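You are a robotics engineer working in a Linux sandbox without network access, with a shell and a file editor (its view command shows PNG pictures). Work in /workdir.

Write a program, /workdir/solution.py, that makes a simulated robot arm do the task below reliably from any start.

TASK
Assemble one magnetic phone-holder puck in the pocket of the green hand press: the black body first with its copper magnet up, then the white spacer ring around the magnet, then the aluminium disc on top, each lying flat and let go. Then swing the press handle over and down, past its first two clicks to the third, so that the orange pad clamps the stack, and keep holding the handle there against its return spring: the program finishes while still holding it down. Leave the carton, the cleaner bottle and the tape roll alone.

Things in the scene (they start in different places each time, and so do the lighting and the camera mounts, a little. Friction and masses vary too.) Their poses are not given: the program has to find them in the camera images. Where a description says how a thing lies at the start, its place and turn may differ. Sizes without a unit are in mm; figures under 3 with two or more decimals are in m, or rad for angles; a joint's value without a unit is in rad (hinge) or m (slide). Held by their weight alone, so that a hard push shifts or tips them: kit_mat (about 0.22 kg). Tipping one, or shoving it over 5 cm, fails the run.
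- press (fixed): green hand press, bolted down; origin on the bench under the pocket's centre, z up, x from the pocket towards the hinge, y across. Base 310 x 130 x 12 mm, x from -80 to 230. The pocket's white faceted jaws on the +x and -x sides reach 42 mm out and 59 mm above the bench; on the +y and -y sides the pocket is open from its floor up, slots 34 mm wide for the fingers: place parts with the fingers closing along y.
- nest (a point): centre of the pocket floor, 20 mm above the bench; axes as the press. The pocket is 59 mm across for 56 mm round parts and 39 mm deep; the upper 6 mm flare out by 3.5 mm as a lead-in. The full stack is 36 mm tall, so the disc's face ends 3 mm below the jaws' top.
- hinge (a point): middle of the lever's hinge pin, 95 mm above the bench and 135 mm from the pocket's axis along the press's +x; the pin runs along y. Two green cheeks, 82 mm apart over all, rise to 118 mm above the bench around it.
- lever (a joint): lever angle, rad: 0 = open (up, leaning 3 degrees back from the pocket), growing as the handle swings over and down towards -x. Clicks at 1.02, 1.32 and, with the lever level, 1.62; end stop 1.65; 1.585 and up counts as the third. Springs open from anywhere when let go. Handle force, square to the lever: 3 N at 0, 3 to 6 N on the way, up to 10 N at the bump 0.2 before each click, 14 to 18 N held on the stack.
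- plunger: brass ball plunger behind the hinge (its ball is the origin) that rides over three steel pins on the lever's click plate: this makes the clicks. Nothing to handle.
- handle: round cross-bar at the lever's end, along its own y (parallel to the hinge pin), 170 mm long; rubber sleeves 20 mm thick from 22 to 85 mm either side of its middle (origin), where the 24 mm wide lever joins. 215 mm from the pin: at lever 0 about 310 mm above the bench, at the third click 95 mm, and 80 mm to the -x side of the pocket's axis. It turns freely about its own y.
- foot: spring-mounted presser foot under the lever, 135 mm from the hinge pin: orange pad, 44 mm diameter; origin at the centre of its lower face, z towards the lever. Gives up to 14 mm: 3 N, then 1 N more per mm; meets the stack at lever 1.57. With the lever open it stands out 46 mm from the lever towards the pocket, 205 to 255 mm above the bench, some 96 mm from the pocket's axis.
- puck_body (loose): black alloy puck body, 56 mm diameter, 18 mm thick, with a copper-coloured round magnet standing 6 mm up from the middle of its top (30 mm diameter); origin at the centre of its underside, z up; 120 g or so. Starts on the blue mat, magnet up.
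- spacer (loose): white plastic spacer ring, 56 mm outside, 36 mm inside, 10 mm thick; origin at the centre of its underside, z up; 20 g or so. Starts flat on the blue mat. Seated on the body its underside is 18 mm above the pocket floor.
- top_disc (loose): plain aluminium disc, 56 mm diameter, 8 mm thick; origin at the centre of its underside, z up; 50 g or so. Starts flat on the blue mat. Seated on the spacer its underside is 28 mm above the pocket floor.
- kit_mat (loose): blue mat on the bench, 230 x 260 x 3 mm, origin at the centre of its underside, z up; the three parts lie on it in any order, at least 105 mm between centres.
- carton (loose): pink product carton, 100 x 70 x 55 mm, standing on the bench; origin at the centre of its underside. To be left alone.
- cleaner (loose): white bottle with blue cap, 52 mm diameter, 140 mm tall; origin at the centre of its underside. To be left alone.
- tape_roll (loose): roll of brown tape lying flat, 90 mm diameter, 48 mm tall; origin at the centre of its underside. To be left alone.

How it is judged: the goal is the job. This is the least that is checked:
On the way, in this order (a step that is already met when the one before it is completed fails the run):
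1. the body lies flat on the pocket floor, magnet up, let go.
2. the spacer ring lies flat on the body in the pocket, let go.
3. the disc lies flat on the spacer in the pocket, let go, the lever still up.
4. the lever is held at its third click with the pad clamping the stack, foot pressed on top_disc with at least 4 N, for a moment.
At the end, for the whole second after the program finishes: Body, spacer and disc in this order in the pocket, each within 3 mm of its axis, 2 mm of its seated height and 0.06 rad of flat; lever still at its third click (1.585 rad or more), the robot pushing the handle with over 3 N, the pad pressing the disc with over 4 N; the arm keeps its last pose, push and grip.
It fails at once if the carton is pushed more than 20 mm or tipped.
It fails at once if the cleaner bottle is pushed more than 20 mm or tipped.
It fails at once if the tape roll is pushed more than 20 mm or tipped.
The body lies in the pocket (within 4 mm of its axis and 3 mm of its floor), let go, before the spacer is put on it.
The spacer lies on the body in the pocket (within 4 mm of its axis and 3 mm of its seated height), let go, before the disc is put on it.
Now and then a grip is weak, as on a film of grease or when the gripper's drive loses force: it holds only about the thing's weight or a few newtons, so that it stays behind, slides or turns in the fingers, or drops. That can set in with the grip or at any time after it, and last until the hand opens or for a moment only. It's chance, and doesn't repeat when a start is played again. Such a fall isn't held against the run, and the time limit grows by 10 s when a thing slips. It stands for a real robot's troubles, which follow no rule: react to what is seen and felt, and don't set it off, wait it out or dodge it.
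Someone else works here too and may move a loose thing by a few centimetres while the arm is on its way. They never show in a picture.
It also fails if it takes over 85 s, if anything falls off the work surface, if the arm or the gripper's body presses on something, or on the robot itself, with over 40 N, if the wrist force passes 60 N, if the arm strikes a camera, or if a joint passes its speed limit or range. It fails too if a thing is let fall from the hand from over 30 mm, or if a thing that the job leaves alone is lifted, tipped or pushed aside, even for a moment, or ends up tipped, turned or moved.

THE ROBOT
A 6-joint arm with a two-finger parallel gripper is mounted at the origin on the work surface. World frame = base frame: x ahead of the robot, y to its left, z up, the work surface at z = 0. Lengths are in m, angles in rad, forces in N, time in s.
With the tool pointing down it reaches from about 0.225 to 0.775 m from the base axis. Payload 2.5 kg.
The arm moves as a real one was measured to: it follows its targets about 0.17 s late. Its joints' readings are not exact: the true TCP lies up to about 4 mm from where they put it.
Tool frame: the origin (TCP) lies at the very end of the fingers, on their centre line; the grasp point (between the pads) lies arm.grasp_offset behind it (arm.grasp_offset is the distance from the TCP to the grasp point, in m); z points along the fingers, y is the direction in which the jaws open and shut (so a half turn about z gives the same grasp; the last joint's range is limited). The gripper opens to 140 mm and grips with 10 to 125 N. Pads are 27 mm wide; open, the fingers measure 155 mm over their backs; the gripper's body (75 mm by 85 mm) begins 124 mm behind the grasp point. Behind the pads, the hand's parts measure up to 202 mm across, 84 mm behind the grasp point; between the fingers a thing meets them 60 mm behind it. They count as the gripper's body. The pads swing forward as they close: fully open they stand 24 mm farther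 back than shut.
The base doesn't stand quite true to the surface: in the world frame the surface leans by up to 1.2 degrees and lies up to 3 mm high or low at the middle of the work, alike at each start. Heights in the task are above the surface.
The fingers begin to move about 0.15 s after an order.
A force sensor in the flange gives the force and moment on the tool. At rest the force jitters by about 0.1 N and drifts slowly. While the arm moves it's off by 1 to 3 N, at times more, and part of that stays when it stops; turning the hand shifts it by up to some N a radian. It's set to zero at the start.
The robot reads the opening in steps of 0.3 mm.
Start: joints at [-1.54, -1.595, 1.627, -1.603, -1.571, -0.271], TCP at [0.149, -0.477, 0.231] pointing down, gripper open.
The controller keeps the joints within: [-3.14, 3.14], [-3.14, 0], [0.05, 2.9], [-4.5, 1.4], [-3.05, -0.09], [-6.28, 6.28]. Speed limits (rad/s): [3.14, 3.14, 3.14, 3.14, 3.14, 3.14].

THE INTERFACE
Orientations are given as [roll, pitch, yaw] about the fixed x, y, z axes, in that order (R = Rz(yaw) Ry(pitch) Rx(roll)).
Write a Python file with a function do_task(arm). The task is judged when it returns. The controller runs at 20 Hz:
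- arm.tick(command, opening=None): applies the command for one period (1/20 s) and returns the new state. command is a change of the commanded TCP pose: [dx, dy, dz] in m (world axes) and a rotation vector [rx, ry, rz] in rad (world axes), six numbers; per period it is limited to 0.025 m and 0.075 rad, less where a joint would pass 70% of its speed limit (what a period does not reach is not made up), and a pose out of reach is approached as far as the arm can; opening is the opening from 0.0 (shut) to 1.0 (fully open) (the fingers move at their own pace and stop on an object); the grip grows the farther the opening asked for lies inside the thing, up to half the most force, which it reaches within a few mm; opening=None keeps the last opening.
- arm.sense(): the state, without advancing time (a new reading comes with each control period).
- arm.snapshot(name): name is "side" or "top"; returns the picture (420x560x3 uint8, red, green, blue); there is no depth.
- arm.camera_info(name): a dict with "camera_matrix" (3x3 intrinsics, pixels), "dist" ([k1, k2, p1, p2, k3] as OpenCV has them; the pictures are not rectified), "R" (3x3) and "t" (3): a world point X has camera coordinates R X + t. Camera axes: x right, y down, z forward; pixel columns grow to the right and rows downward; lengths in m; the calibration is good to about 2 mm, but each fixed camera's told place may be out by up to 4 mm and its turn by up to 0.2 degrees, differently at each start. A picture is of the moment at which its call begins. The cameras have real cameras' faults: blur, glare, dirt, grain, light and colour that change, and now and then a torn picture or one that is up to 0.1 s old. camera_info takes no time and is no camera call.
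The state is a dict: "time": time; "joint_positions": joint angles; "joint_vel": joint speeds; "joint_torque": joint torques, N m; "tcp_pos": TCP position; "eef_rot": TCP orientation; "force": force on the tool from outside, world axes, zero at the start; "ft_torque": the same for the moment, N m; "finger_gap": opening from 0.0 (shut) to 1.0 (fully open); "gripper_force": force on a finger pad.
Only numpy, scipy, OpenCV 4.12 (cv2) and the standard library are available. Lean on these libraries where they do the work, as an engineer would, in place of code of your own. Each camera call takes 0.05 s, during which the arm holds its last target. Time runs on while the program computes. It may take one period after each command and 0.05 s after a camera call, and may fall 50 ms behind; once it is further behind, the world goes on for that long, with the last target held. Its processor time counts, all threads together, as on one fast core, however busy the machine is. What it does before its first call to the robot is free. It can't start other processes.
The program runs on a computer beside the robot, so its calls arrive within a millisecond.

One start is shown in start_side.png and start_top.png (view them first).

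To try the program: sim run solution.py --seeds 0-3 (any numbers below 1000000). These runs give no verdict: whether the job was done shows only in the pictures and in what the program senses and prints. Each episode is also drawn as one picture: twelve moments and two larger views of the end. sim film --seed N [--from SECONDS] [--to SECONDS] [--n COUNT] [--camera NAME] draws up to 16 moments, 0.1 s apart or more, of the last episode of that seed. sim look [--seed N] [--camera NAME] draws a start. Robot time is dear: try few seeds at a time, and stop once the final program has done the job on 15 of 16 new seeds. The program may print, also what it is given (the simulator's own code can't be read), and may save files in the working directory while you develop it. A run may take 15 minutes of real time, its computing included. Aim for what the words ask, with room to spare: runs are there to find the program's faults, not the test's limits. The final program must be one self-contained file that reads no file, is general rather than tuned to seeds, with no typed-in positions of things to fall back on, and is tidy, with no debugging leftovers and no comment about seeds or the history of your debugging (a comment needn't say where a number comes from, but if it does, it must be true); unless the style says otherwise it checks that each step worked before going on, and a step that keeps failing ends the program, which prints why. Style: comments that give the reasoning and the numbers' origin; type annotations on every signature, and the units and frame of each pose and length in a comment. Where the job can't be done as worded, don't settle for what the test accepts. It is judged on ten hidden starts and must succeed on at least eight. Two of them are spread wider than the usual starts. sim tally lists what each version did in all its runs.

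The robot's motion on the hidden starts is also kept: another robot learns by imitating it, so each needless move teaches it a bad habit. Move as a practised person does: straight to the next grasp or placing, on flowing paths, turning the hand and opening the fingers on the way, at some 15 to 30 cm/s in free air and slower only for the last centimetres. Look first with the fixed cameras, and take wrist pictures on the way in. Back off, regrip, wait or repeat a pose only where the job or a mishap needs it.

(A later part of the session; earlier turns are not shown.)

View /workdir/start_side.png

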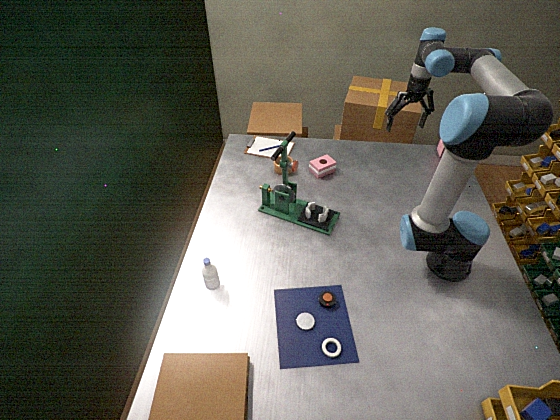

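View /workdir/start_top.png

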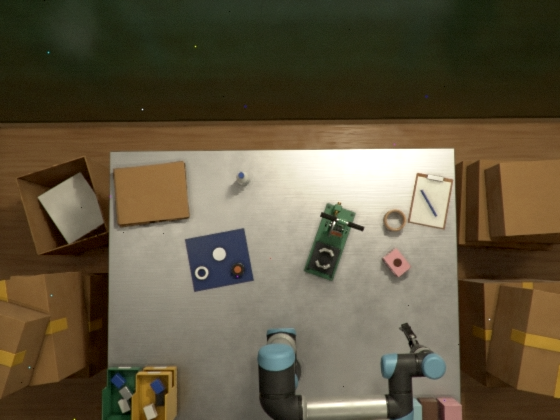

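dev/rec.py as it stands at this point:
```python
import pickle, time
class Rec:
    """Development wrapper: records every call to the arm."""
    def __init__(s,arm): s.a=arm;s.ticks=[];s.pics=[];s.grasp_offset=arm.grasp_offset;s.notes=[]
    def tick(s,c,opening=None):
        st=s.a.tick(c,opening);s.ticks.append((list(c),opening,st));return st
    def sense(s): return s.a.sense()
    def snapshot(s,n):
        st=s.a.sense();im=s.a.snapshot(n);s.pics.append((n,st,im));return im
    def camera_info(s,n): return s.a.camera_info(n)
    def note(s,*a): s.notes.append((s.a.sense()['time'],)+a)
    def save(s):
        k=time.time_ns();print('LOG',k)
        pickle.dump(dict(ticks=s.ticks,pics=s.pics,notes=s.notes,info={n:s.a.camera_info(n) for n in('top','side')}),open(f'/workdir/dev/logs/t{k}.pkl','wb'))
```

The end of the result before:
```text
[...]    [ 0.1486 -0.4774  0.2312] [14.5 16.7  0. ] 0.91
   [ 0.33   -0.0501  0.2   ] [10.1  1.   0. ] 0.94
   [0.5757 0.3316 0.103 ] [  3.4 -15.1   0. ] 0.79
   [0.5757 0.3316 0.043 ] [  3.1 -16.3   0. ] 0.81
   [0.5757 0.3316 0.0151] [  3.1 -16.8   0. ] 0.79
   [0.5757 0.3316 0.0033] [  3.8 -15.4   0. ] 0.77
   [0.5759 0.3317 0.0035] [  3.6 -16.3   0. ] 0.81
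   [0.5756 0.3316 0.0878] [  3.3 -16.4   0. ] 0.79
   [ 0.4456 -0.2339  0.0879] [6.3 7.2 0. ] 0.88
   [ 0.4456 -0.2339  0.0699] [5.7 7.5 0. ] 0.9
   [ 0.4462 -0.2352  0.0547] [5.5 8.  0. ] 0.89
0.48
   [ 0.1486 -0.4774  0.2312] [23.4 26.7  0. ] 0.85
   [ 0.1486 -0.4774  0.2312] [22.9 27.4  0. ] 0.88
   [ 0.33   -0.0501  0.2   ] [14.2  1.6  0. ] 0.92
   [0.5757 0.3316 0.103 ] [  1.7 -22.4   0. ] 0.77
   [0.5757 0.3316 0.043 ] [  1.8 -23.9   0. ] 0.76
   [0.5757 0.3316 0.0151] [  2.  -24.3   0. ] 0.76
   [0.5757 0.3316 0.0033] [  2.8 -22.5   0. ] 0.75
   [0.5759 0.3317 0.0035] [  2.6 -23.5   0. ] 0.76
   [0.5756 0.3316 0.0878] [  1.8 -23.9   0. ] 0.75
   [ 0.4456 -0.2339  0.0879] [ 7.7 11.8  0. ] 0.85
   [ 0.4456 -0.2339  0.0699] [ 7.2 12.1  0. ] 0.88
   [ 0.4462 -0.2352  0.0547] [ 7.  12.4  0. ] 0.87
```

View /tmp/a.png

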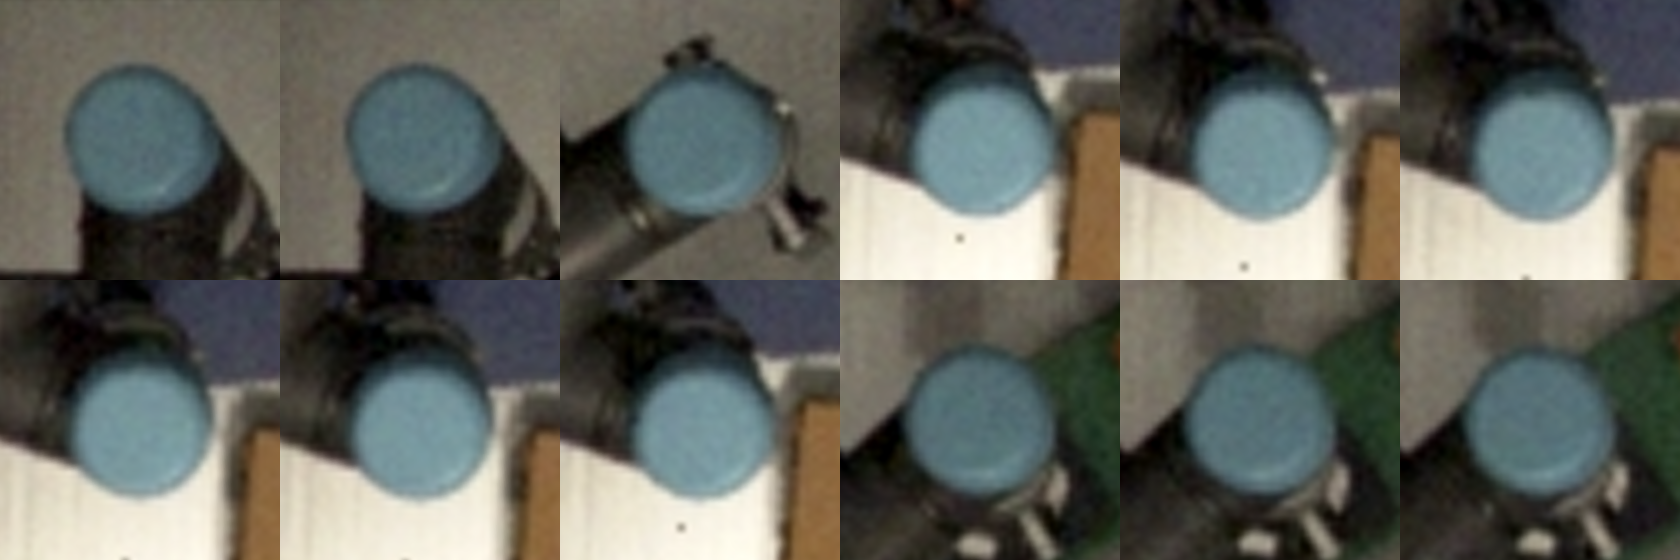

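```bash
cd /workdir; cat > solution.py <<'E'
"""Stack a phone-holder puck in the hand press, then hold the handle at its third click."""
from __future__ import annotations

from dataclasses import dataclass, field
from typing import Any, Callable, Optional, Sequence

import cv2
import numpy as np
from scipy.interpolate import BSpline
from scipy.spatial.transform import Rotation

cv2.setNumThreads(1)

Array = np.ndarray
Solids = list[tuple[int, Array]]

UP = np.array([0.0, 0.0, 1.0])
PERIOD = 0.05
MAT_TOP = 0.003
POCKET_FLOOR = 0.020
JAW_TOP = 0.059
HINGE = np.array([0.135, 0.0, 0.095])
LEVER_LENGTH = 0.215
LEVER_LEAN = np.radians(3.0)
THIRD_CLICK = 1.62
SLEEVE_MIDDLE = 0.0535
FULL_GAP = 0.140
PART_OPEN, PART_SHUT = 0.086, 0.048
HANDLE_OPEN, HANDLE_SHUT = 0.060, 0.008
CAP_HEIGHT = 0.385
SENSOR_HEIGHT = 0.30
CRUISE = 0.28
FEEL_SPEED = 0.018
FINE = 5


class Failure(Exception):
    pass


def turn(yaw: float) -> Array:
    c, s = np.cos(yaw), np.sin(yaw)
    return np.array([[c, -s, 0.0], [s, c, 0.0], [0.0, 0.0, 1.0]])


def level(point: Array, z: float) -> Array:
    return np.array([point[0], point[1], z])


def across(vector: Array) -> float:
    return float(np.hypot(vector[0], vector[1]))


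def box(x0: float, x1: float, y0: float, y1: float, z0: float, z1: float) -> Array:
    return np.array([[x, y, z] for x in (x0, x1) for y in (y0, y1) for z in (z0, z1)]) / 1000


def drum(radius: float, z0: float, z1: float) -> Array:
    angles = np.linspace(0, 2 * np.pi, 24, endpoint=False)
    return np.array([[radius * np.cos(a), radius * np.sin(a), z] for z in (z0, z1) for a in angles]) / 1000


def backdrop(first_label: int, z: float) -> Solids:
    wedge = np.array([[0, 0, z], [100, 0, z], [70.7, 70.7, z]]) / 1000
    return [(first_label + k, wedge @ turn(k * np.pi / 4).T) for k in range(8)]


def jaw_solids() -> Solids:
    solids = []
    for middle in (0.0, np.pi):
        for angle, y0, y1 in ((-0.7, -9, 14), (0.0, -14, 14), (0.7, -14, 9)):
            solids.append((1, box(29.5, 41.5, y0, y1, 20, 56) @ turn(middle + angle).T))
            solids.append((2, box(33, 41.5, y0, y1, 59, 59) @ turn(middle + angle).T))
    return sorted(solids, key=lambda solid: solid[0])


JAWS = jaw_solids()
SLEEVES = [(2, drum(10, 22 * side, 85 * side)[:, [0, 2, 1]]) for side in (-1, 1)]
PRESS = [(1, box(-80, 230, -65, 65, 0, 12)), (3, box(-60, 60, -57, 57, 12, 20)),
         (1, box(105, 165, -41, 41, 12, 118)), (4, box(96, 104, -22, 22, 205, 255))]
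PRESS += [(label, shape + [0.146, 0, 0.310]) for label, shape in SLEEVES]
CAP = backdrop(3, 0) + [(1, drum(38, -15, 0)), (2, drum(33, 8, 8))]


@dataclass
class Part:
    name: str
    seat: float
    face: float
    solids: Solids
    place: Array = field(default_factory=lambda: np.zeros(3))


def make_parts() -> list[Part]:
    return [
        Part("body", 0.020, 0.024,
             [(1, drum(28, 0, 18)), (2, drum(28, 18, 18)), (3, drum(15, 18, 24)), (4, drum(15, 24, 24))]),
        Part("spacer", 0.038, 0.010, [(1, drum(28, 0, 10)), (2, drum(28, 10, 10)), (3, drum(18, 10, 10))]),
        Part("disc", 0.048, 0.008, [(1, drum(28, 0, 8)), (2, drum(28, 8, 8))]),
    ]


class Camera:
    def __init__(self, arm: Any, name: str) -> None:
        info = arm.camera_info(name)
        self.arm, self.name = arm, name
        self.matrix, self.dist = np.array(info["camera_matrix"]), np.array(info["dist"])
        self.rotation, self.translation = np.array(info["R"]), np.array(info["t"])
        self.shift = np.zeros(3)

    def shoot(self, count: int = 1) -> Array:
        frames = [self.arm.snapshot(self.name) for _ in range(count)]
        if count == 1:
            return frames[0].astype(np.float32)
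        return np.sort(frames, axis=0)[count // 2].astype(np.float32)

    def project(self, points: Array) -> Array:
        q = (points + self.shift) @ self.rotation.T + self.translation
        x, y = q[..., 0] / q[..., 2], q[..., 1] / q[..., 2]
        k1, k2, p1, p2, k3 = self.dist
        r2 = x * x + y * y
        gain = 1 + r2 * (k1 + r2 * (k2 + r2 * k3))
        u = x * gain + 2 * p1 * x * y + p2 * (r2 + 2 * x * x)
        v = y * gain + p1 * (r2 + 2 * y * y) + 2 * p2 * x * y
        return np.stack([u, v], -1) * np.diag(self.matrix)[:2] + self.matrix[:2, 2]

    def sample(self, picture: Array, points: Array) -> Array:
        return cv2.remap(picture, self.project(points).astype(np.float32), None, cv2.INTER_LINEAR,
                         borderMode=cv2.BORDER_REPLICATE)

    def coverage(self, solids: Solids, place: Array, yaw: float, corner: Array, size: Array) -> Array:
        labels = np.zeros(size[::-1] * FINE, np.uint8)
        pixels = self.project(np.vstack([shape for _, shape in solids]) @ turn(yaw).T + place)
        pixels = np.round(((pixels - corner + 0.5) * FINE - 0.5) * 16).astype(np.int32)
        ends = np.cumsum([len(shape) for _, shape in solids])
        for (label, _), outline in zip(solids, np.split(pixels, ends[:-1])):
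            cv2.fillConvexPoly(labels, cv2.convexHull(outline), label, cv2.LINE_8, 4)
        layers = [cv2.resize(cv2.compare(labels, label, cv2.CMP_EQ), tuple(size), interpolation=cv2.INTER_AREA)
                  for label in range(max(label for label, _ in solids) + 1)]
        return cv2.GaussianBlur(np.dstack(layers).astype(np.float32) / 255, (0, 0), 0.7)

    def fit(self, picture: Array, solids: Solids, window: Array, place: Array, yaw: float = 0.0,
            free_yaw: bool = False) -> tuple[Array, float, float]:
        place, quality = place.copy(), 0.0
        for _ in range(12):
            outline = self.project(window @ turn(yaw).T + place)
            corner = np.floor(outline.min(0)).astype(int) - 2
            size = np.ceil(outline.max(0)).astype(int) + 3 - corner
            if (corner < 0).any() or (corner + size > picture.shape[1::-1]).any():
                return place, yaw, 0.0
            inside = np.zeros(size[::-1], np.uint8)
            cv2.fillConvexPoly(inside, cv2.convexHull(np.round(outline - corner).astype(np.int32)), 1)
            inside = inside > 0
            seen = picture[corner[1]:corner[1] + size[1], corner[0]:corner[0] + size[0]][inside]
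            layers = self.coverage(solids, place, yaw, corner, size)
            shares, weight = layers[inside], np.ones(len(seen))
            for _ in range(2):
                weighted = shares.T * weight
                colours = np.linalg.solve(weighted @ shares + 0.01 * np.eye(len(weighted)),
                                          weighted @ seen + 0.01 * seen.mean(0))
                residual = seen - shares @ colours
                error = np.linalg.norm(residual, axis=1)
                weight = 1 / (1 + (error / (3 * np.median(error) + 0.15 * seen.std() + 1e-6)) ** 2)
            quality = 1 - (residual ** 2).sum() / (((seen - seen.mean(0)) ** 2).sum() + 1e-6)
            drawn = layers @ colours
            down, right = np.gradient(drawn, axis=(0, 1))
            flow = self.project(place + 0.001 * np.eye(3)[:2]) - self.project(place)
            slopes = [-(right[inside] * du + down[inside] * dv) for du, dv in flow]
            if free_yaw:
                slopes.append(self.coverage(solids, place, yaw + 0.01, corner, size)[inside] @ colours - drawn[inside])
            root = np.sqrt(weight)[:, None]
            jacobian = np.stack([(slope * root).ravel() for slope in slopes], 1)
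            change = np.clip(np.linalg.lstsq(jacobian, (residual * root).ravel(), rcond=None)[0], -5, 5)
            place[:2] += 0.001 * change[:2]
            yaw += 0.01 * change[2:].sum()
            if np.abs(change).max() < 0.1:
                break
        return place, yaw, float(quality)


def lattice(centre: Array, half: Sequence[float], pitch: float) -> Array:
    xs, ys = (np.arange(-round(h / pitch), round(h / pitch) + 1) * pitch for h in half)
    x, y = np.meshgrid(xs, ys)
    return np.dstack([x, y, np.zeros_like(x)]) + centre


def correlate(view: Array, pattern: Array) -> Array:
    rim = len(pattern) // 2
    pattern = cv2.GaussianBlur(pattern.astype(np.float32), (0, 0), 0.8)
    padded = cv2.copyMakeBorder(view, rim, rim, rim, rim, cv2.BORDER_REPLICATE)
    return cv2.matchTemplate(padded, pattern, cv2.TM_CCOEFF_NORMED)


def greenness(picture: Array) -> Array:
    red, green, blue = cv2.split(picture)
    return 100 * (green - (red + blue) / 2) / (red + green + blue + 30)


def peak(score: Array, points: Array) -> tuple[float, Array]:
    _, best, _, (column, row) = cv2.minMaxLoc(score)
    return best, points[row, column].copy()


WORK_MIDDLE, WORK_HALF = np.array([0.52, 0.0, 0.0]), (0.36, 0.60)


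class Scene:
    def __init__(self, arm: Any) -> None:
        self.top, self.side = Camera(arm, "top"), Camera(arm, "side")
        self.parts = make_parts()
        self.offset = np.zeros(3)
        self.sightings: list[Array] = []
        pictures = {camera: camera.shoot(3) for camera in (self.top, self.side)}
        self.pocket, self.yaw, self.handle = self.find_press(pictures)
        shifts = []
        for part in self.parts:
            score, rough = self.search(part, pictures, level(WORK_MIDDLE, MAT_TOP), WORK_HALF, 0.015)
            if score < 0.6:
                raise Failure(f"the {part.name} is not to be seen")
            part.place = self.refine(part, self.top, pictures[self.top], rough)[0]
            rough = self.search(part, {self.side: pictures[self.side]}, part.place, (0.02, 0.02))[1]
            shifts.append(self.refine(part, self.side, pictures[self.side], rough)[0] - part.place)
        self.side.shift = np.median(shifts, axis=0)
        self.sight_wrist(pictures[self.top], arm.sense()["tcp_pos"])

    def find_press(self, pictures: dict[Camera, Array]) -> tuple[Array, float, Array]:
        pitch = 0.006
        points = lattice(WORK_MIDDLE, WORK_HALF, pitch)
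        greens = [greenness(camera.sample(cv2.GaussianBlur(picture, (0, 0), 0.6), points + POCKET_FLOOR * UP))
                  for camera, picture in pictures.items()]
        grey = self.top.sample(pictures[self.top], points + JAW_TOP * UP).mean(2)
        best = (-np.inf, np.zeros(3), 0.0)
        for yaw in np.radians(np.arange(-180, 180, 9)):
            x, y, _ = cv2.split(lattice(np.zeros(3), (0.25, 0.25), pitch) @ turn(yaw))
            base = (abs(x - 0.075) < 0.155) & (abs(y) < 0.065) & ((abs(x) > 0.06) | (abs(y) > 0.057))
            jaws = ((abs(np.hypot(x, y) - 0.036) < 0.006) & (abs(x) > 0.017))[33:-33, 33:-33]
            score, place = peak(sum(correlate(green, base) for green in greens) + correlate(grey, jaws), points)
            if score > best[0]:
                best = (score, place, yaw)
        score, place, yaw = best
        if score < 1.2:
            raise Failure("the press is not to be seen")
        picture = pictures[self.top]
        base, yaw, _ = self.top.fit(greenness(picture)[..., None], PRESS, box(-100, 250, -85, 85, 0, 0), place, yaw, True)
        pocket = self.top.fit(picture, JAWS, drum(50, 20, 59), base, yaw)[0]
        beneath = [(1, box(-226, 84, -65, 65, -310, -298))]
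        handle = self.top.fit(picture, beneath + SLEEVES, box(-25, 25, -100, 100, 0, 0),
                              base + turn(yaw) @ handle_in_press(0.0), yaw)[0]
        return pocket, yaw, handle

    def search(self, part: Part, pictures: dict[Camera, Array], centre: Array, half: Sequence[float],
               slack: float = 0.0) -> tuple[float, Array]:
        pitch, margin = 0.003, 12
        points = lattice(centre, np.add(half, margin * pitch), pitch)
        radius = np.linalg.norm(lattice(np.zeros(3), (margin * pitch,) * 2, pitch), axis=2)
        total = np.zeros(points.shape[:2], np.float32)
        for camera, picture in pictures.items():
            red, green, blue = cv2.split(camera.sample(picture, points + part.face * UP))
            if part.name == "body":
                score = correlate(red - blue, (radius < 0.015) + 0.3 * (radius < 0.028))
            else:
                score = correlate(red + green, (radius < 0.028) & (radius >= (0.018 if part.name == "spacer" else 0)))
            if camera is self.side and slack:
                score = cv2.dilate(score, np.ones((2 * round(slack / pitch) + 1,) * 2))
            total += score / len(pictures)
        inner = np.s_[margin:-margin, margin:-margin]
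        return peak(total[inner], points[inner])

    def refine(self, part: Part, camera: Camera, picture: Array, rough: Array) -> tuple[Array, float]:
        place, _, quality = camera.fit(picture, part.solids, drum(38, 0, 1000 * part.face), rough)
        return place, quality

    def follow(self, part: Part) -> bool:
        picture = self.side.shoot()
        score, rough = self.search(part, {self.side: picture}, part.place, (0.06, 0.06))
        if score < 0.75:
            return False
        place, quality = self.refine(part, self.side, picture, rough)
        if quality < 0.7 or across(place - part.place) < 0.005:
            return False
        print(f"{part.name} moved", place - part.place, score, quality)
        part.place = place
        return True

    def sight_wrist(self, picture: Array, tcp: Array) -> None:
        told = tcp + CAP_HEIGHT * UP
        points = lattice(told - self.offset, (0.07, 0.07), 0.003)
        radius = np.linalg.norm(lattice(np.zeros(3), (0.048, 0.048), 0.003), axis=2)
        red, green, blue = cv2.split(self.top.sample(picture, points))
        inner = np.s_[16:-16, 16:-16]
        score, rough = peak(correlate(green + blue - 2 * red, radius < 0.038)[inner], points[inner])
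        seen, _, quality = self.top.fit(picture, CAP, drum(48, 0, 0), rough)
        if score > 0.5 and across(seen - rough) < 0.006:
            self.sightings.append(told - seen)
            self.offset = np.median(self.sightings, axis=0)
        print("cap", tcp.round(3), (1e3 * (told - seen)[:2]).round(1), round(score, 2), round(quality, 2))


def handle_in_press(angle: float) -> Array:
    return HINGE + LEVER_LENGTH * np.array([-np.sin(angle - LEVER_LEAN), 0.0, np.cos(angle - LEVER_LEAN)])


def pointing_down(yaw: float) -> Rotation:
    return Rotation.from_euler("xyz", [np.pi, 0.0, yaw])


class Hand:
    def __init__(self, arm: Any) -> None:
        self.arm = arm
        self.state = arm.sense()
        self.target = np.array(self.state["tcp_pos"])
        self.attitude = Rotation.from_euler("xyz", self.state["eef_rot"])
        self.velocity = np.zeros(3)
        self.opening = FULL_GAP
        self.wrenches = [np.zeros(6)]

    @property
    def tcp(self) -> Array:
        return np.array(self.state["tcp_pos"])

    @property
    def gap(self) -> float:
        return self.state["finger_gap"] * FULL_GAP

    def wrench(self, count: int = 1) -> Array:
        return np.mean(self.wrenches[-count:], axis=0)

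    def step(self, target: Array, attitude: Optional[Rotation] = None) -> None:
        move = target - self.target
        move *= min(1.0, 0.024 / (np.linalg.norm(move) + 1e-12))
        twist = np.zeros(3) if attitude is None else (attitude * self.attitude.inv()).as_rotvec()
        twist *= min(1.0, 0.072 / (np.linalg.norm(twist) + 1e-12))
        before = self.state["time"]
        self.state = self.arm.tick([*move, *twist], self.opening / FULL_GAP)
        self.velocity = move / max(self.state["time"] - before, PERIOD)
        self.target = self.target + move
        self.attitude = Rotation.from_rotvec(twist) * self.attitude
        self.wrenches.append(np.r_[self.state["force"], self.state["ft_torque"]])

    def glide(self, corners: Sequence[Array], attitude: Rotation, end_speed: float = 0.0,
              look: Optional[Callable[[], bool]] = None, stop: Optional[Callable[[], bool]] = None,
              trim: Optional[Callable[[], Array]] = None, turning: tuple[float, float] = (0.0, 0.9)) -> bool:
        speed = float(np.linalg.norm(self.velocity))
        lead = [self.target + 0.15 * self.velocity] if speed > 0.05 else []
        control = np.array([self.target, *lead, *corners])
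        degree = min(2, len(control) - 1)
        knots = np.r_[[0.0] * degree, np.linspace(0, 1, len(control) - degree + 1), [1.0] * degree]
        path = BSpline(knots, control, degree)(np.linspace(0, 1, 240))
        legs = np.linalg.norm(np.diff(path, axis=0), axis=1) + 1e-9
        run = np.r_[0.0, np.cumsum(legs)]
        first, twist = self.attitude, (attitude * self.attitude.inv()).as_rotvec()
        turned = np.clip((run / run[-1] - turning[0]) / (turning[1] - turning[0]), 0, 1)
        turned = (1 - np.cos(np.pi * turned)) / 2
        bend = np.linalg.norm(np.gradient(np.gradient(path, run, axis=0), run, axis=0), axis=1)
        pace = np.minimum(CRUISE, np.sqrt(0.9 / (bend + 1e-9)))
        pace = np.minimum(pace, 1.3 / (np.linalg.norm(twist) * np.gradient(turned, run) + 1e-9))
        pace[0], pace[-1] = speed if lead else 0.0, end_speed
        pace = np.sqrt(np.minimum.accumulate(pace ** 2 - 2 * 0.7 * run) + 2 * 0.7 * run + 1e-12)
        pace = np.sqrt(np.minimum.accumulate((pace ** 2 + 2 * 0.4 * run)[::-1])[::-1] - 2 * 0.4 * run + 1e-12)
        times = np.r_[0.0, np.cumsum(2 * legs / (pace[1:] + pace[:-1]))]
        clock, ticks, shift, rest = 0.0, 0, np.zeros(3), self.wrench(3)
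        while clock < times[-1]:
            ticks += 1
            looking = look is not None and ticks % 3 == 0
            clock += PERIOD * (1.5 if look is not None and ticks > 1 and ticks % 3 != 2 else 1.0)
            if trim is not None:
                shift += 0.35 * (trim() - shift)
            point = np.array([np.interp(clock, times, axis) for axis in path.T])
            self.step(point + shift, Rotation.from_rotvec(twist * np.interp(clock, times, turned)) * first)
            self.velocity = (np.array([np.interp(clock + 0.01, times, axis) for axis in path.T]) - point) / 0.01
            if np.linalg.norm((self.wrench() - rest)[:3]) > 25:
                self.step(self.tcp - 0.1 * self.velocity)
                raise Failure("the hand ran into something")
            if (stop is not None and stop()) or (looking and look()):
                return False
        return True


class Job:
    def __init__(self, arm: Any) -> None:
        self.scene = Scene(arm)
        self.hand = Hand(arm)
        self.grasp_offset = arm.grasp_offset
        self.mat_level: Optional[float] = None
        self.pocket_level: Optional[float] = None
        self.pocket_aim: Optional[Array] = None

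    def in_press(self, point: Array) -> Array:
        return (point - self.scene.offset - self.scene.pocket) @ turn(self.scene.yaw)

    def from_press(self, point: Array) -> Array:
        return turn(self.scene.yaw) @ point + self.scene.pocket + self.scene.offset

    def way_out(self) -> list[Array]:
        here = self.hand.target
        if across(self.in_press(here)) < 0.03 and here[2] < 0.07:
            return [level(here, here[2] + 0.01), level(here, 0.115)]
        return [level(here, 0.07)] if here[2] < 0.04 else []

    def detour(self, start: Array, end: Array) -> list[Array]:
        line = self.in_press(np.linspace(start, end, 40))
        near = line[(abs(line[:, 1]) < 0.19) & (line[:, 0] > 0.03)]
        if not len(near):
            return []
        worst = near[np.argmax(near[:, 0])]
        return [self.from_press(np.array([-0.02, worst[1], worst[2]]))]

    def sight_wrist(self) -> None:
        self.scene.sight_wrist(self.scene.top.shoot(), self.hand.tcp)

    def pick(self, part: Part) -> float:
        hand, scene = self.hand, self.scene
        hand.opening = PART_OPEN
        scene.sightings = []

        def look() -> bool:
            away = across(hand.tcp - scene.offset - part.place)
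            if away < 0.012:
                self.sight_wrist()
                return False
            return away < 0.35 and scene.follow(part)

        arrived = False
        while not arrived:
            offset = scene.offset.copy()
            goal = level(part.place + offset, 0.008 if self.mat_level is None else self.mat_level + 0.005)
            corners = self.way_out()
            over = level(goal, 0.10)
            corners += self.detour((corners or [hand.target])[-1], over) + [over, level(goal, 0.025), goal]
            arrived = hand.glide(corners, pointing_down(scene.yaw), FEEL_SPEED, look, trim=lambda: scene.offset - offset)
        self.sight_wrist()
        rest = hand.wrench(3)
        while (hand.wrench() - rest)[2] < 3.5:
            if hand.target[2] < -0.025:
                raise Failure("no mat felt")
            hand.step(level(part.place + scene.offset, hand.target[2] - FEEL_SPEED * PERIOD))
        self.mat_level = hand.tcp[2]
        grip = level(hand.target, self.mat_level + 0.0075)
        hand.opening = PART_SHUT
        for _ in range(14):
            hand.step(grip)
            if hand.gap < 0.058 and hand.state["gripper_force"] > 10:
                break
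        print("picked", part.name, hand.state["time"], (part.place * 1e3).round(1), "mat", round(self.mat_level * 1e3, 1), hand.gap)
        return grip[2] - part.place[2]

    def dropped(self) -> bool:
        return self.hand.gap < 0.050

    def place(self, part: Part, hang: float) -> bool:
        hand, scene = self.hand, self.scene
        scene.sightings = []
        offset = scene.offset.copy()
        first = self.pocket_aim is None
        aim = scene.pocket + offset if first else self.pocket_aim
        zero = hang if first else self.pocket_level
        entry = level(aim, zero + JAW_TOP + (0.007 if first else 0.002))

        def look() -> bool:
            if across(hand.tcp - aim) < 0.012:
                self.sight_wrist()
            return False

        lifted, over = level(hand.target, hand.target[2] + 0.07), level(aim, entry[2] + 0.04)
        corners = [lifted, *self.detour(lifted, over), over, entry + 0.008 * UP, entry]
        if not hand.glide(corners, pointing_down(scene.yaw), FEEL_SPEED, look if first else None, self.dropped,
                          lambda: scene.offset - offset):
            return False
        if first:
            self.sight_wrist()
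            aim = scene.pocket + scene.offset
        aim = aim.copy()
        start = aim.copy()
        rest = hand.wrench(3)
        heights = []
        for _ in range(160):
            load = hand.wrench() - rest
            push = np.array([-load[4], load[3], 0.0]) / SENSOR_HEIGHT
            aim += 5e-5 * push * max(0.0, 1 - 0.7 / (across(push) + 1e-9))
            depth = hand.tcp[2] - zero
            if load[2] > 3.5:
                heights.append(hand.tcp[2])
                z = hand.tcp[2] - 0.0007
            else:
                heights = []
                free = part.seat + (0.014 if first else 0.009) < depth < JAW_TOP - (0.012 if first else 0.007)
                z = hand.target[2] - PERIOD * (0.04 if free else FEEL_SPEED)
            if len(heights) >= 4 and heights[-4] - heights[-1] < 0.0002:
                break
            if self.dropped():
                return False
            hand.step(level(aim, z))
        print("placed", part.name, hand.state["time"], "depth-seat", round((depth - part.seat) * 1e3, 1), "corr", ((aim - start) @ turn(scene.yaw) * 1e3).round(1), load.round(2))
        if depth > part.seat + (0.012 if first else 0.003):
            raise Failure("blocked")
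        self.pocket_level, self.pocket_aim = hand.tcp[2] - part.seat, aim
        hand.opening = PART_OPEN
        free = level(aim, hand.tcp[2])
        for _ in range(12):
            hand.step(free)
            if hand.gap > 0.062:
                break
        return True

    def press(self) -> None:
        hand, scene = self.hand, self.scene
        frame = turn(scene.yaw)
        offset = level(self.pocket_aim - scene.pocket, self.pocket_level - 0.002)
        sleeve = min((scene.handle + offset + side * SLEEVE_MIDDLE * frame[:, 1] for side in (-1, 1)), key=across)
        sleeve = sleeve - 0.002 * frame[:, 0]

        def pose(bar: Array, angle: float) -> tuple[Array, Rotation]:
            tilt = Rotation.from_rotvec(-0.35 * (1 - angle / THIRD_CLICK) * frame[:, 1])
            attitude = tilt * pointing_down(scene.yaw + np.pi / 2)
            return bar + attitude.apply([0, 0, self.grasp_offset]), attitude

        grip, attitude = pose(sleeve, 0.0)
        back = attitude.apply([0, 0, -1.0])
        here = hand.target
        hand.glide([level(here, 0.08), level(here, 0.31), grip + 0.085 * back, grip + 0.03 * back, grip], attitude,
                   turning=(0.12, 0.85))
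        rest = hand.wrench(2)
        hand.opening = HANDLE_SHUT
        for _ in range(20):
            hand.step(grip)
            if hand.gap < 0.024 and hand.state["gripper_force"] > 10:
                break
        print("handle", hand.state["time"], hand.gap, (hand.wrench() - rest).round(1))
        origin = sleeve - frame @ handle_in_press(0.0)
        angle, rate, end = 0.0, 0.0, THIRD_CLICK + 0.008
        while angle < end:
            rate = min(rate + 2.5 * PERIOD, 0.9, np.sqrt(0.1 ** 2 + 2 * 1.0 * max(0.0, end - 0.03 - angle)))
            angle = min(end, angle + rate * PERIOD)
            hand.step(*pose(origin + frame @ handle_in_press(angle), angle))
            bar = hand.tcp - Rotation.from_euler("xyz", hand.state["eef_rot"]).apply([0, 0, self.grasp_offset])
            spoke = (bar - origin) @ frame - HINGE
            tangent = frame @ np.array([-spoke[2], 0.0, spoke[0]]) / LEVER_LENGTH
            force = (hand.wrench() - rest)[:3]
            effort = -force @ tangent
            strain = force + effort * tangent
            origin += 2.5e-5 * strain * max(0.0, 1 - 2.5 / (np.linalg.norm(strain) + 1e-9))
            print(f"  {np.arctan2(-spoke[0], spoke[2]) + LEVER_LEAN:.3f} {effort:.1f}", (strain @ frame).round(1), round(hand.gap * 1e3, 1))
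            if effort > 26:
                break
        for _ in range(8):
            hand.step(hand.target)
        print("end", hand.state["time"], (hand.wrench() - rest).round(1), (origin - sleeve + frame @ handle_in_press(0.0)) @ frame)

    def run(self) -> None:
        for part in self.scene.parts:
            if not self.place(part, self.pick(part)):
                for _ in range(10):
                    self.hand.step(self.hand.target)
                self.scene.side.shoot()
                self.scene.top.shoot()
                raise Failure("dropped")
        self.press()


def do_task(arm: Any) -> None:
    try:
        Job(arm).run()
    except Failure as reason:
        print(f"Stopped: {reason}.")
E
cat > dev/run.py <<'E'
import sys;sys.path[:0]=['/workdir/dev','/workdir']
import solution
from rec import Rec
def do_task(arm):
    arm=Rec(arm)
    try: solution.do_task(arm)
    finally: arm.save()
E
cat > dev/off.py <<'E'
import sys;sys.path[:0]=['/workdir/dev','/workdir']
import pickle,time,numpy as np,cv2
import solution as S
np.set_printoptions(precision=4,suppress=True,linewidth=170)
class Still:
    def __init__(s,k): s.d=pickle.load(open(f'/workdir/dev/data/s{k}.pkl','rb'));s.i=0;s.grasp_offset=.0188
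    def camera_info(s,n): return s.d['info'][n]
    def snapshot(s,n): s.i+=1;return s.d['img'][n][s.i%3]
    def sense(s): return s.d['state']
if __name__=='__main__':
    for k in range(20):
        t=time.process_time();sc=S.Scene(Still(k))
        print(k,round(time.process_time()-t,2),sc.pocket[:2],round(sc.yaw,3),((sc.handle-sc.pocket)@S.turn(sc.yaw))[:2],*[p.place[:2] for p in sc.parts],sc.side.shift[:2])
E
python3 dev/off.py
```

```text
cap [ 0.149 -0.477  0.231] [-2.  -8.2] 0.98 0.91
0 0.24 [ 0.4266 -0.0629] -0.588 [ 0.1518 -0.0015] [0.5399 0.2282] [0.4209 0.3794] [0.4386 0.2399] [-0.006  -0.0016]
cap [ 0.149 -0.477  0.231] [  8.3 -11. ] 0.98 0.92
1 0.2 [ 0.5041 -0.0832] -0.165 [ 0.152  -0.0035] [0.4885 0.2188] [0.6241 0.2113] [0.5925 0.3317] [ 0.0069 -0.0065]
cap [ 0.149 -0.477  0.231] [-3.7 -3.2] 0.98 0.89
2 0.23 [ 0.4469 -0.2373] -0.554 [ 0.1496 -0.0037] [0.5768 0.328 ] [0.6431 0.2522] [0.5309 0.2134] [-0.0016  0.0052]
cap [ 0.149 -0.477  0.231] [-3.2  0.7] 0.97 0.88
3 0.22 [ 0.4207 -0.1082] -0.331 [ 0.1479 -0.0039] [0.3968 0.2629] [0.48   0.3782] [0.3904 0.3565] [-0.0008  0.0044]
cap [ 0.149 -0.477  0.231] [ 5.2 -7.2] 0.97 0.91
4 0.23 [ 0.4577 -0.1137] -0.558 [0.1509 0.0017] [0.4086 0.3308] [0.3623 0.2508] [0.5026 0.2946] [-0.0028 -0.0046]
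cap [ 0.149 -0.477  0.231] [ 2.5 -6.7] 0.98 0.92
5 0.22 [ 0.4635 -0.1748] -0.467 [ 0.1514 -0.0024] [0.5037 0.2028] [0.5582 0.2739] [0.5504 0.1209] [0.0003 0.0027]
cap [ 0.149 -0.477  0.231] [ 6.1 -2. ] 0.96 0.89
6 0.22 [ 0.4343 -0.1963] -0.426 [0.1506 0.0016] [0.456  0.2573] [0.5638 0.2745] [0.5033 0.1348] [0.0015 0.0065]
cap [ 0.149 -0.477  0.231] [-8.  -0.1] 0.98 0.86
7 0.22 [0.5302 0.0417] -0.49 [ 0.1468 -0.0041] [0.5079 0.3012] [0.4928 0.4346] [0.4216 0.3457] [-0.0041  0.0054]
cap [ 0.149 -0.477  0.231] [3.1 3. ] 0.92 0.85
8 0.21 [0.5103 0.0215] -0.236 [0.1505 0.0025] [0.4718 0.2836] [0.4544 0.407 ] [0.3658 0.2873] [-0.0015  0.0009]
cap [ 0.149 -0.477  0.231] [-3.9 -7.1] 0.98 0.91
9 0.23 [ 0.4575 -0.0773] -0.245 [ 0.1508 -0.0045] [0.4697 0.3153] [0.3813 0.3072] [0.4368 0.1721] [-0.005   0.0042]
cap [ 0.149 -0.477  0.231] [ 2.  -9.2] 0.98 0.91
10 0.22 [ 0.495 -0.235] -0.513 [ 0.1507 -0.0035] [0.5773 0.2514] [0.5337 0.3835] [0.483  0.2972] [-0.0028  0.0037]
cap [ 0.149 -0.477  0.231] [-27.5 -40.9] 0.48 0.44
11 0.22 [ 0.4548 -0.21  ] -0.572 [0.1499 0.0032] [0.4885 0.2276] [0.4115 0.2836] [0.3946 0.2001] [0.0091 0.0013]
cap [ 0.149 -0.477  0.231] [-1. -1.] 0.97 0.81
12 0.23 [0.4978 0.0095] -0.514 [0.1475 0.0036] [0.5793 0.2398] [0.5865 0.3436] [0.6567 0.2915] [-0.0008 -0.0018]
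cap [ 0.149 -0.477  0.231] [-10.2  -8.3] 0.97 0.9
13 0.23 [0.5552 0.0568] -0.485 [ 0.1493 -0.0056] [0.5452 0.386 ] [0.6342 0.2762] [0.5228 0.2571] [-0.0131 -0.0071]
cap [ 0.149 -0.477  0.231] [-3.1  1.2] 0.97 0.81
14 0.22 [ 0.4635 -0.2336] -0.207 [0.1469 0.0002] [0.4901 0.143 ] [0.6016 0.1891] [0.4876 0.2436] [ 0.0041 -0.0006]
cap [ 0.149 -0.477  0.231] [-2.2 -0.1] 0.98 0.85
15 0.22 [ 0.465  -0.0853] -0.581 [0.1478 0.0023] [0.4439 0.183 ] [0.5703 0.216 ] [0.4943 0.2806] [-0.0002  0.0005]
cap [ 0.149 -0.477  0.231] [4.7 5.9] 0.95 0.89
16 0.23 [ 0.4443 -0.201 ] -0.435 [0.1482 0.0071] [0.5531 0.0447] [0.4843 0.1307] [0.5888 0.126 ] [0.0065 0.0052]
cap [ 0.149 -0.477  0.231] [  5.8 -10.1] 0.98 0.91
17 0.22 [ 0.4327 -0.0588] -0.431 [ 0.1527 -0.0019] [0.4648 0.2886] [0.5343 0.2078] [0.3924 0.357 ] [ 0.0068 -0.0073]
cap [ 0.149 -0.477  0.231] [ 4.2 -8.2] 0.97 0.91
18 0.24 [ 0.3985 -0.144 ] -0.558 [ 0.1502 -0.0002] [0.4406 0.2758] [0.4984 0.3575] [0.4144 0.3557] [-0.0008  0.0014]
cap [ 0.149 -0.477  0.231] [-7.6  0.7] 0.96 0.89
19 0.24 [ 0.4258 -0.1454] -0.57 [0.1477 0.0063] [0.5925 0.2244] [0.5011 0.2445] [0.6684 0.2785] [-0.004   0.0023]
```

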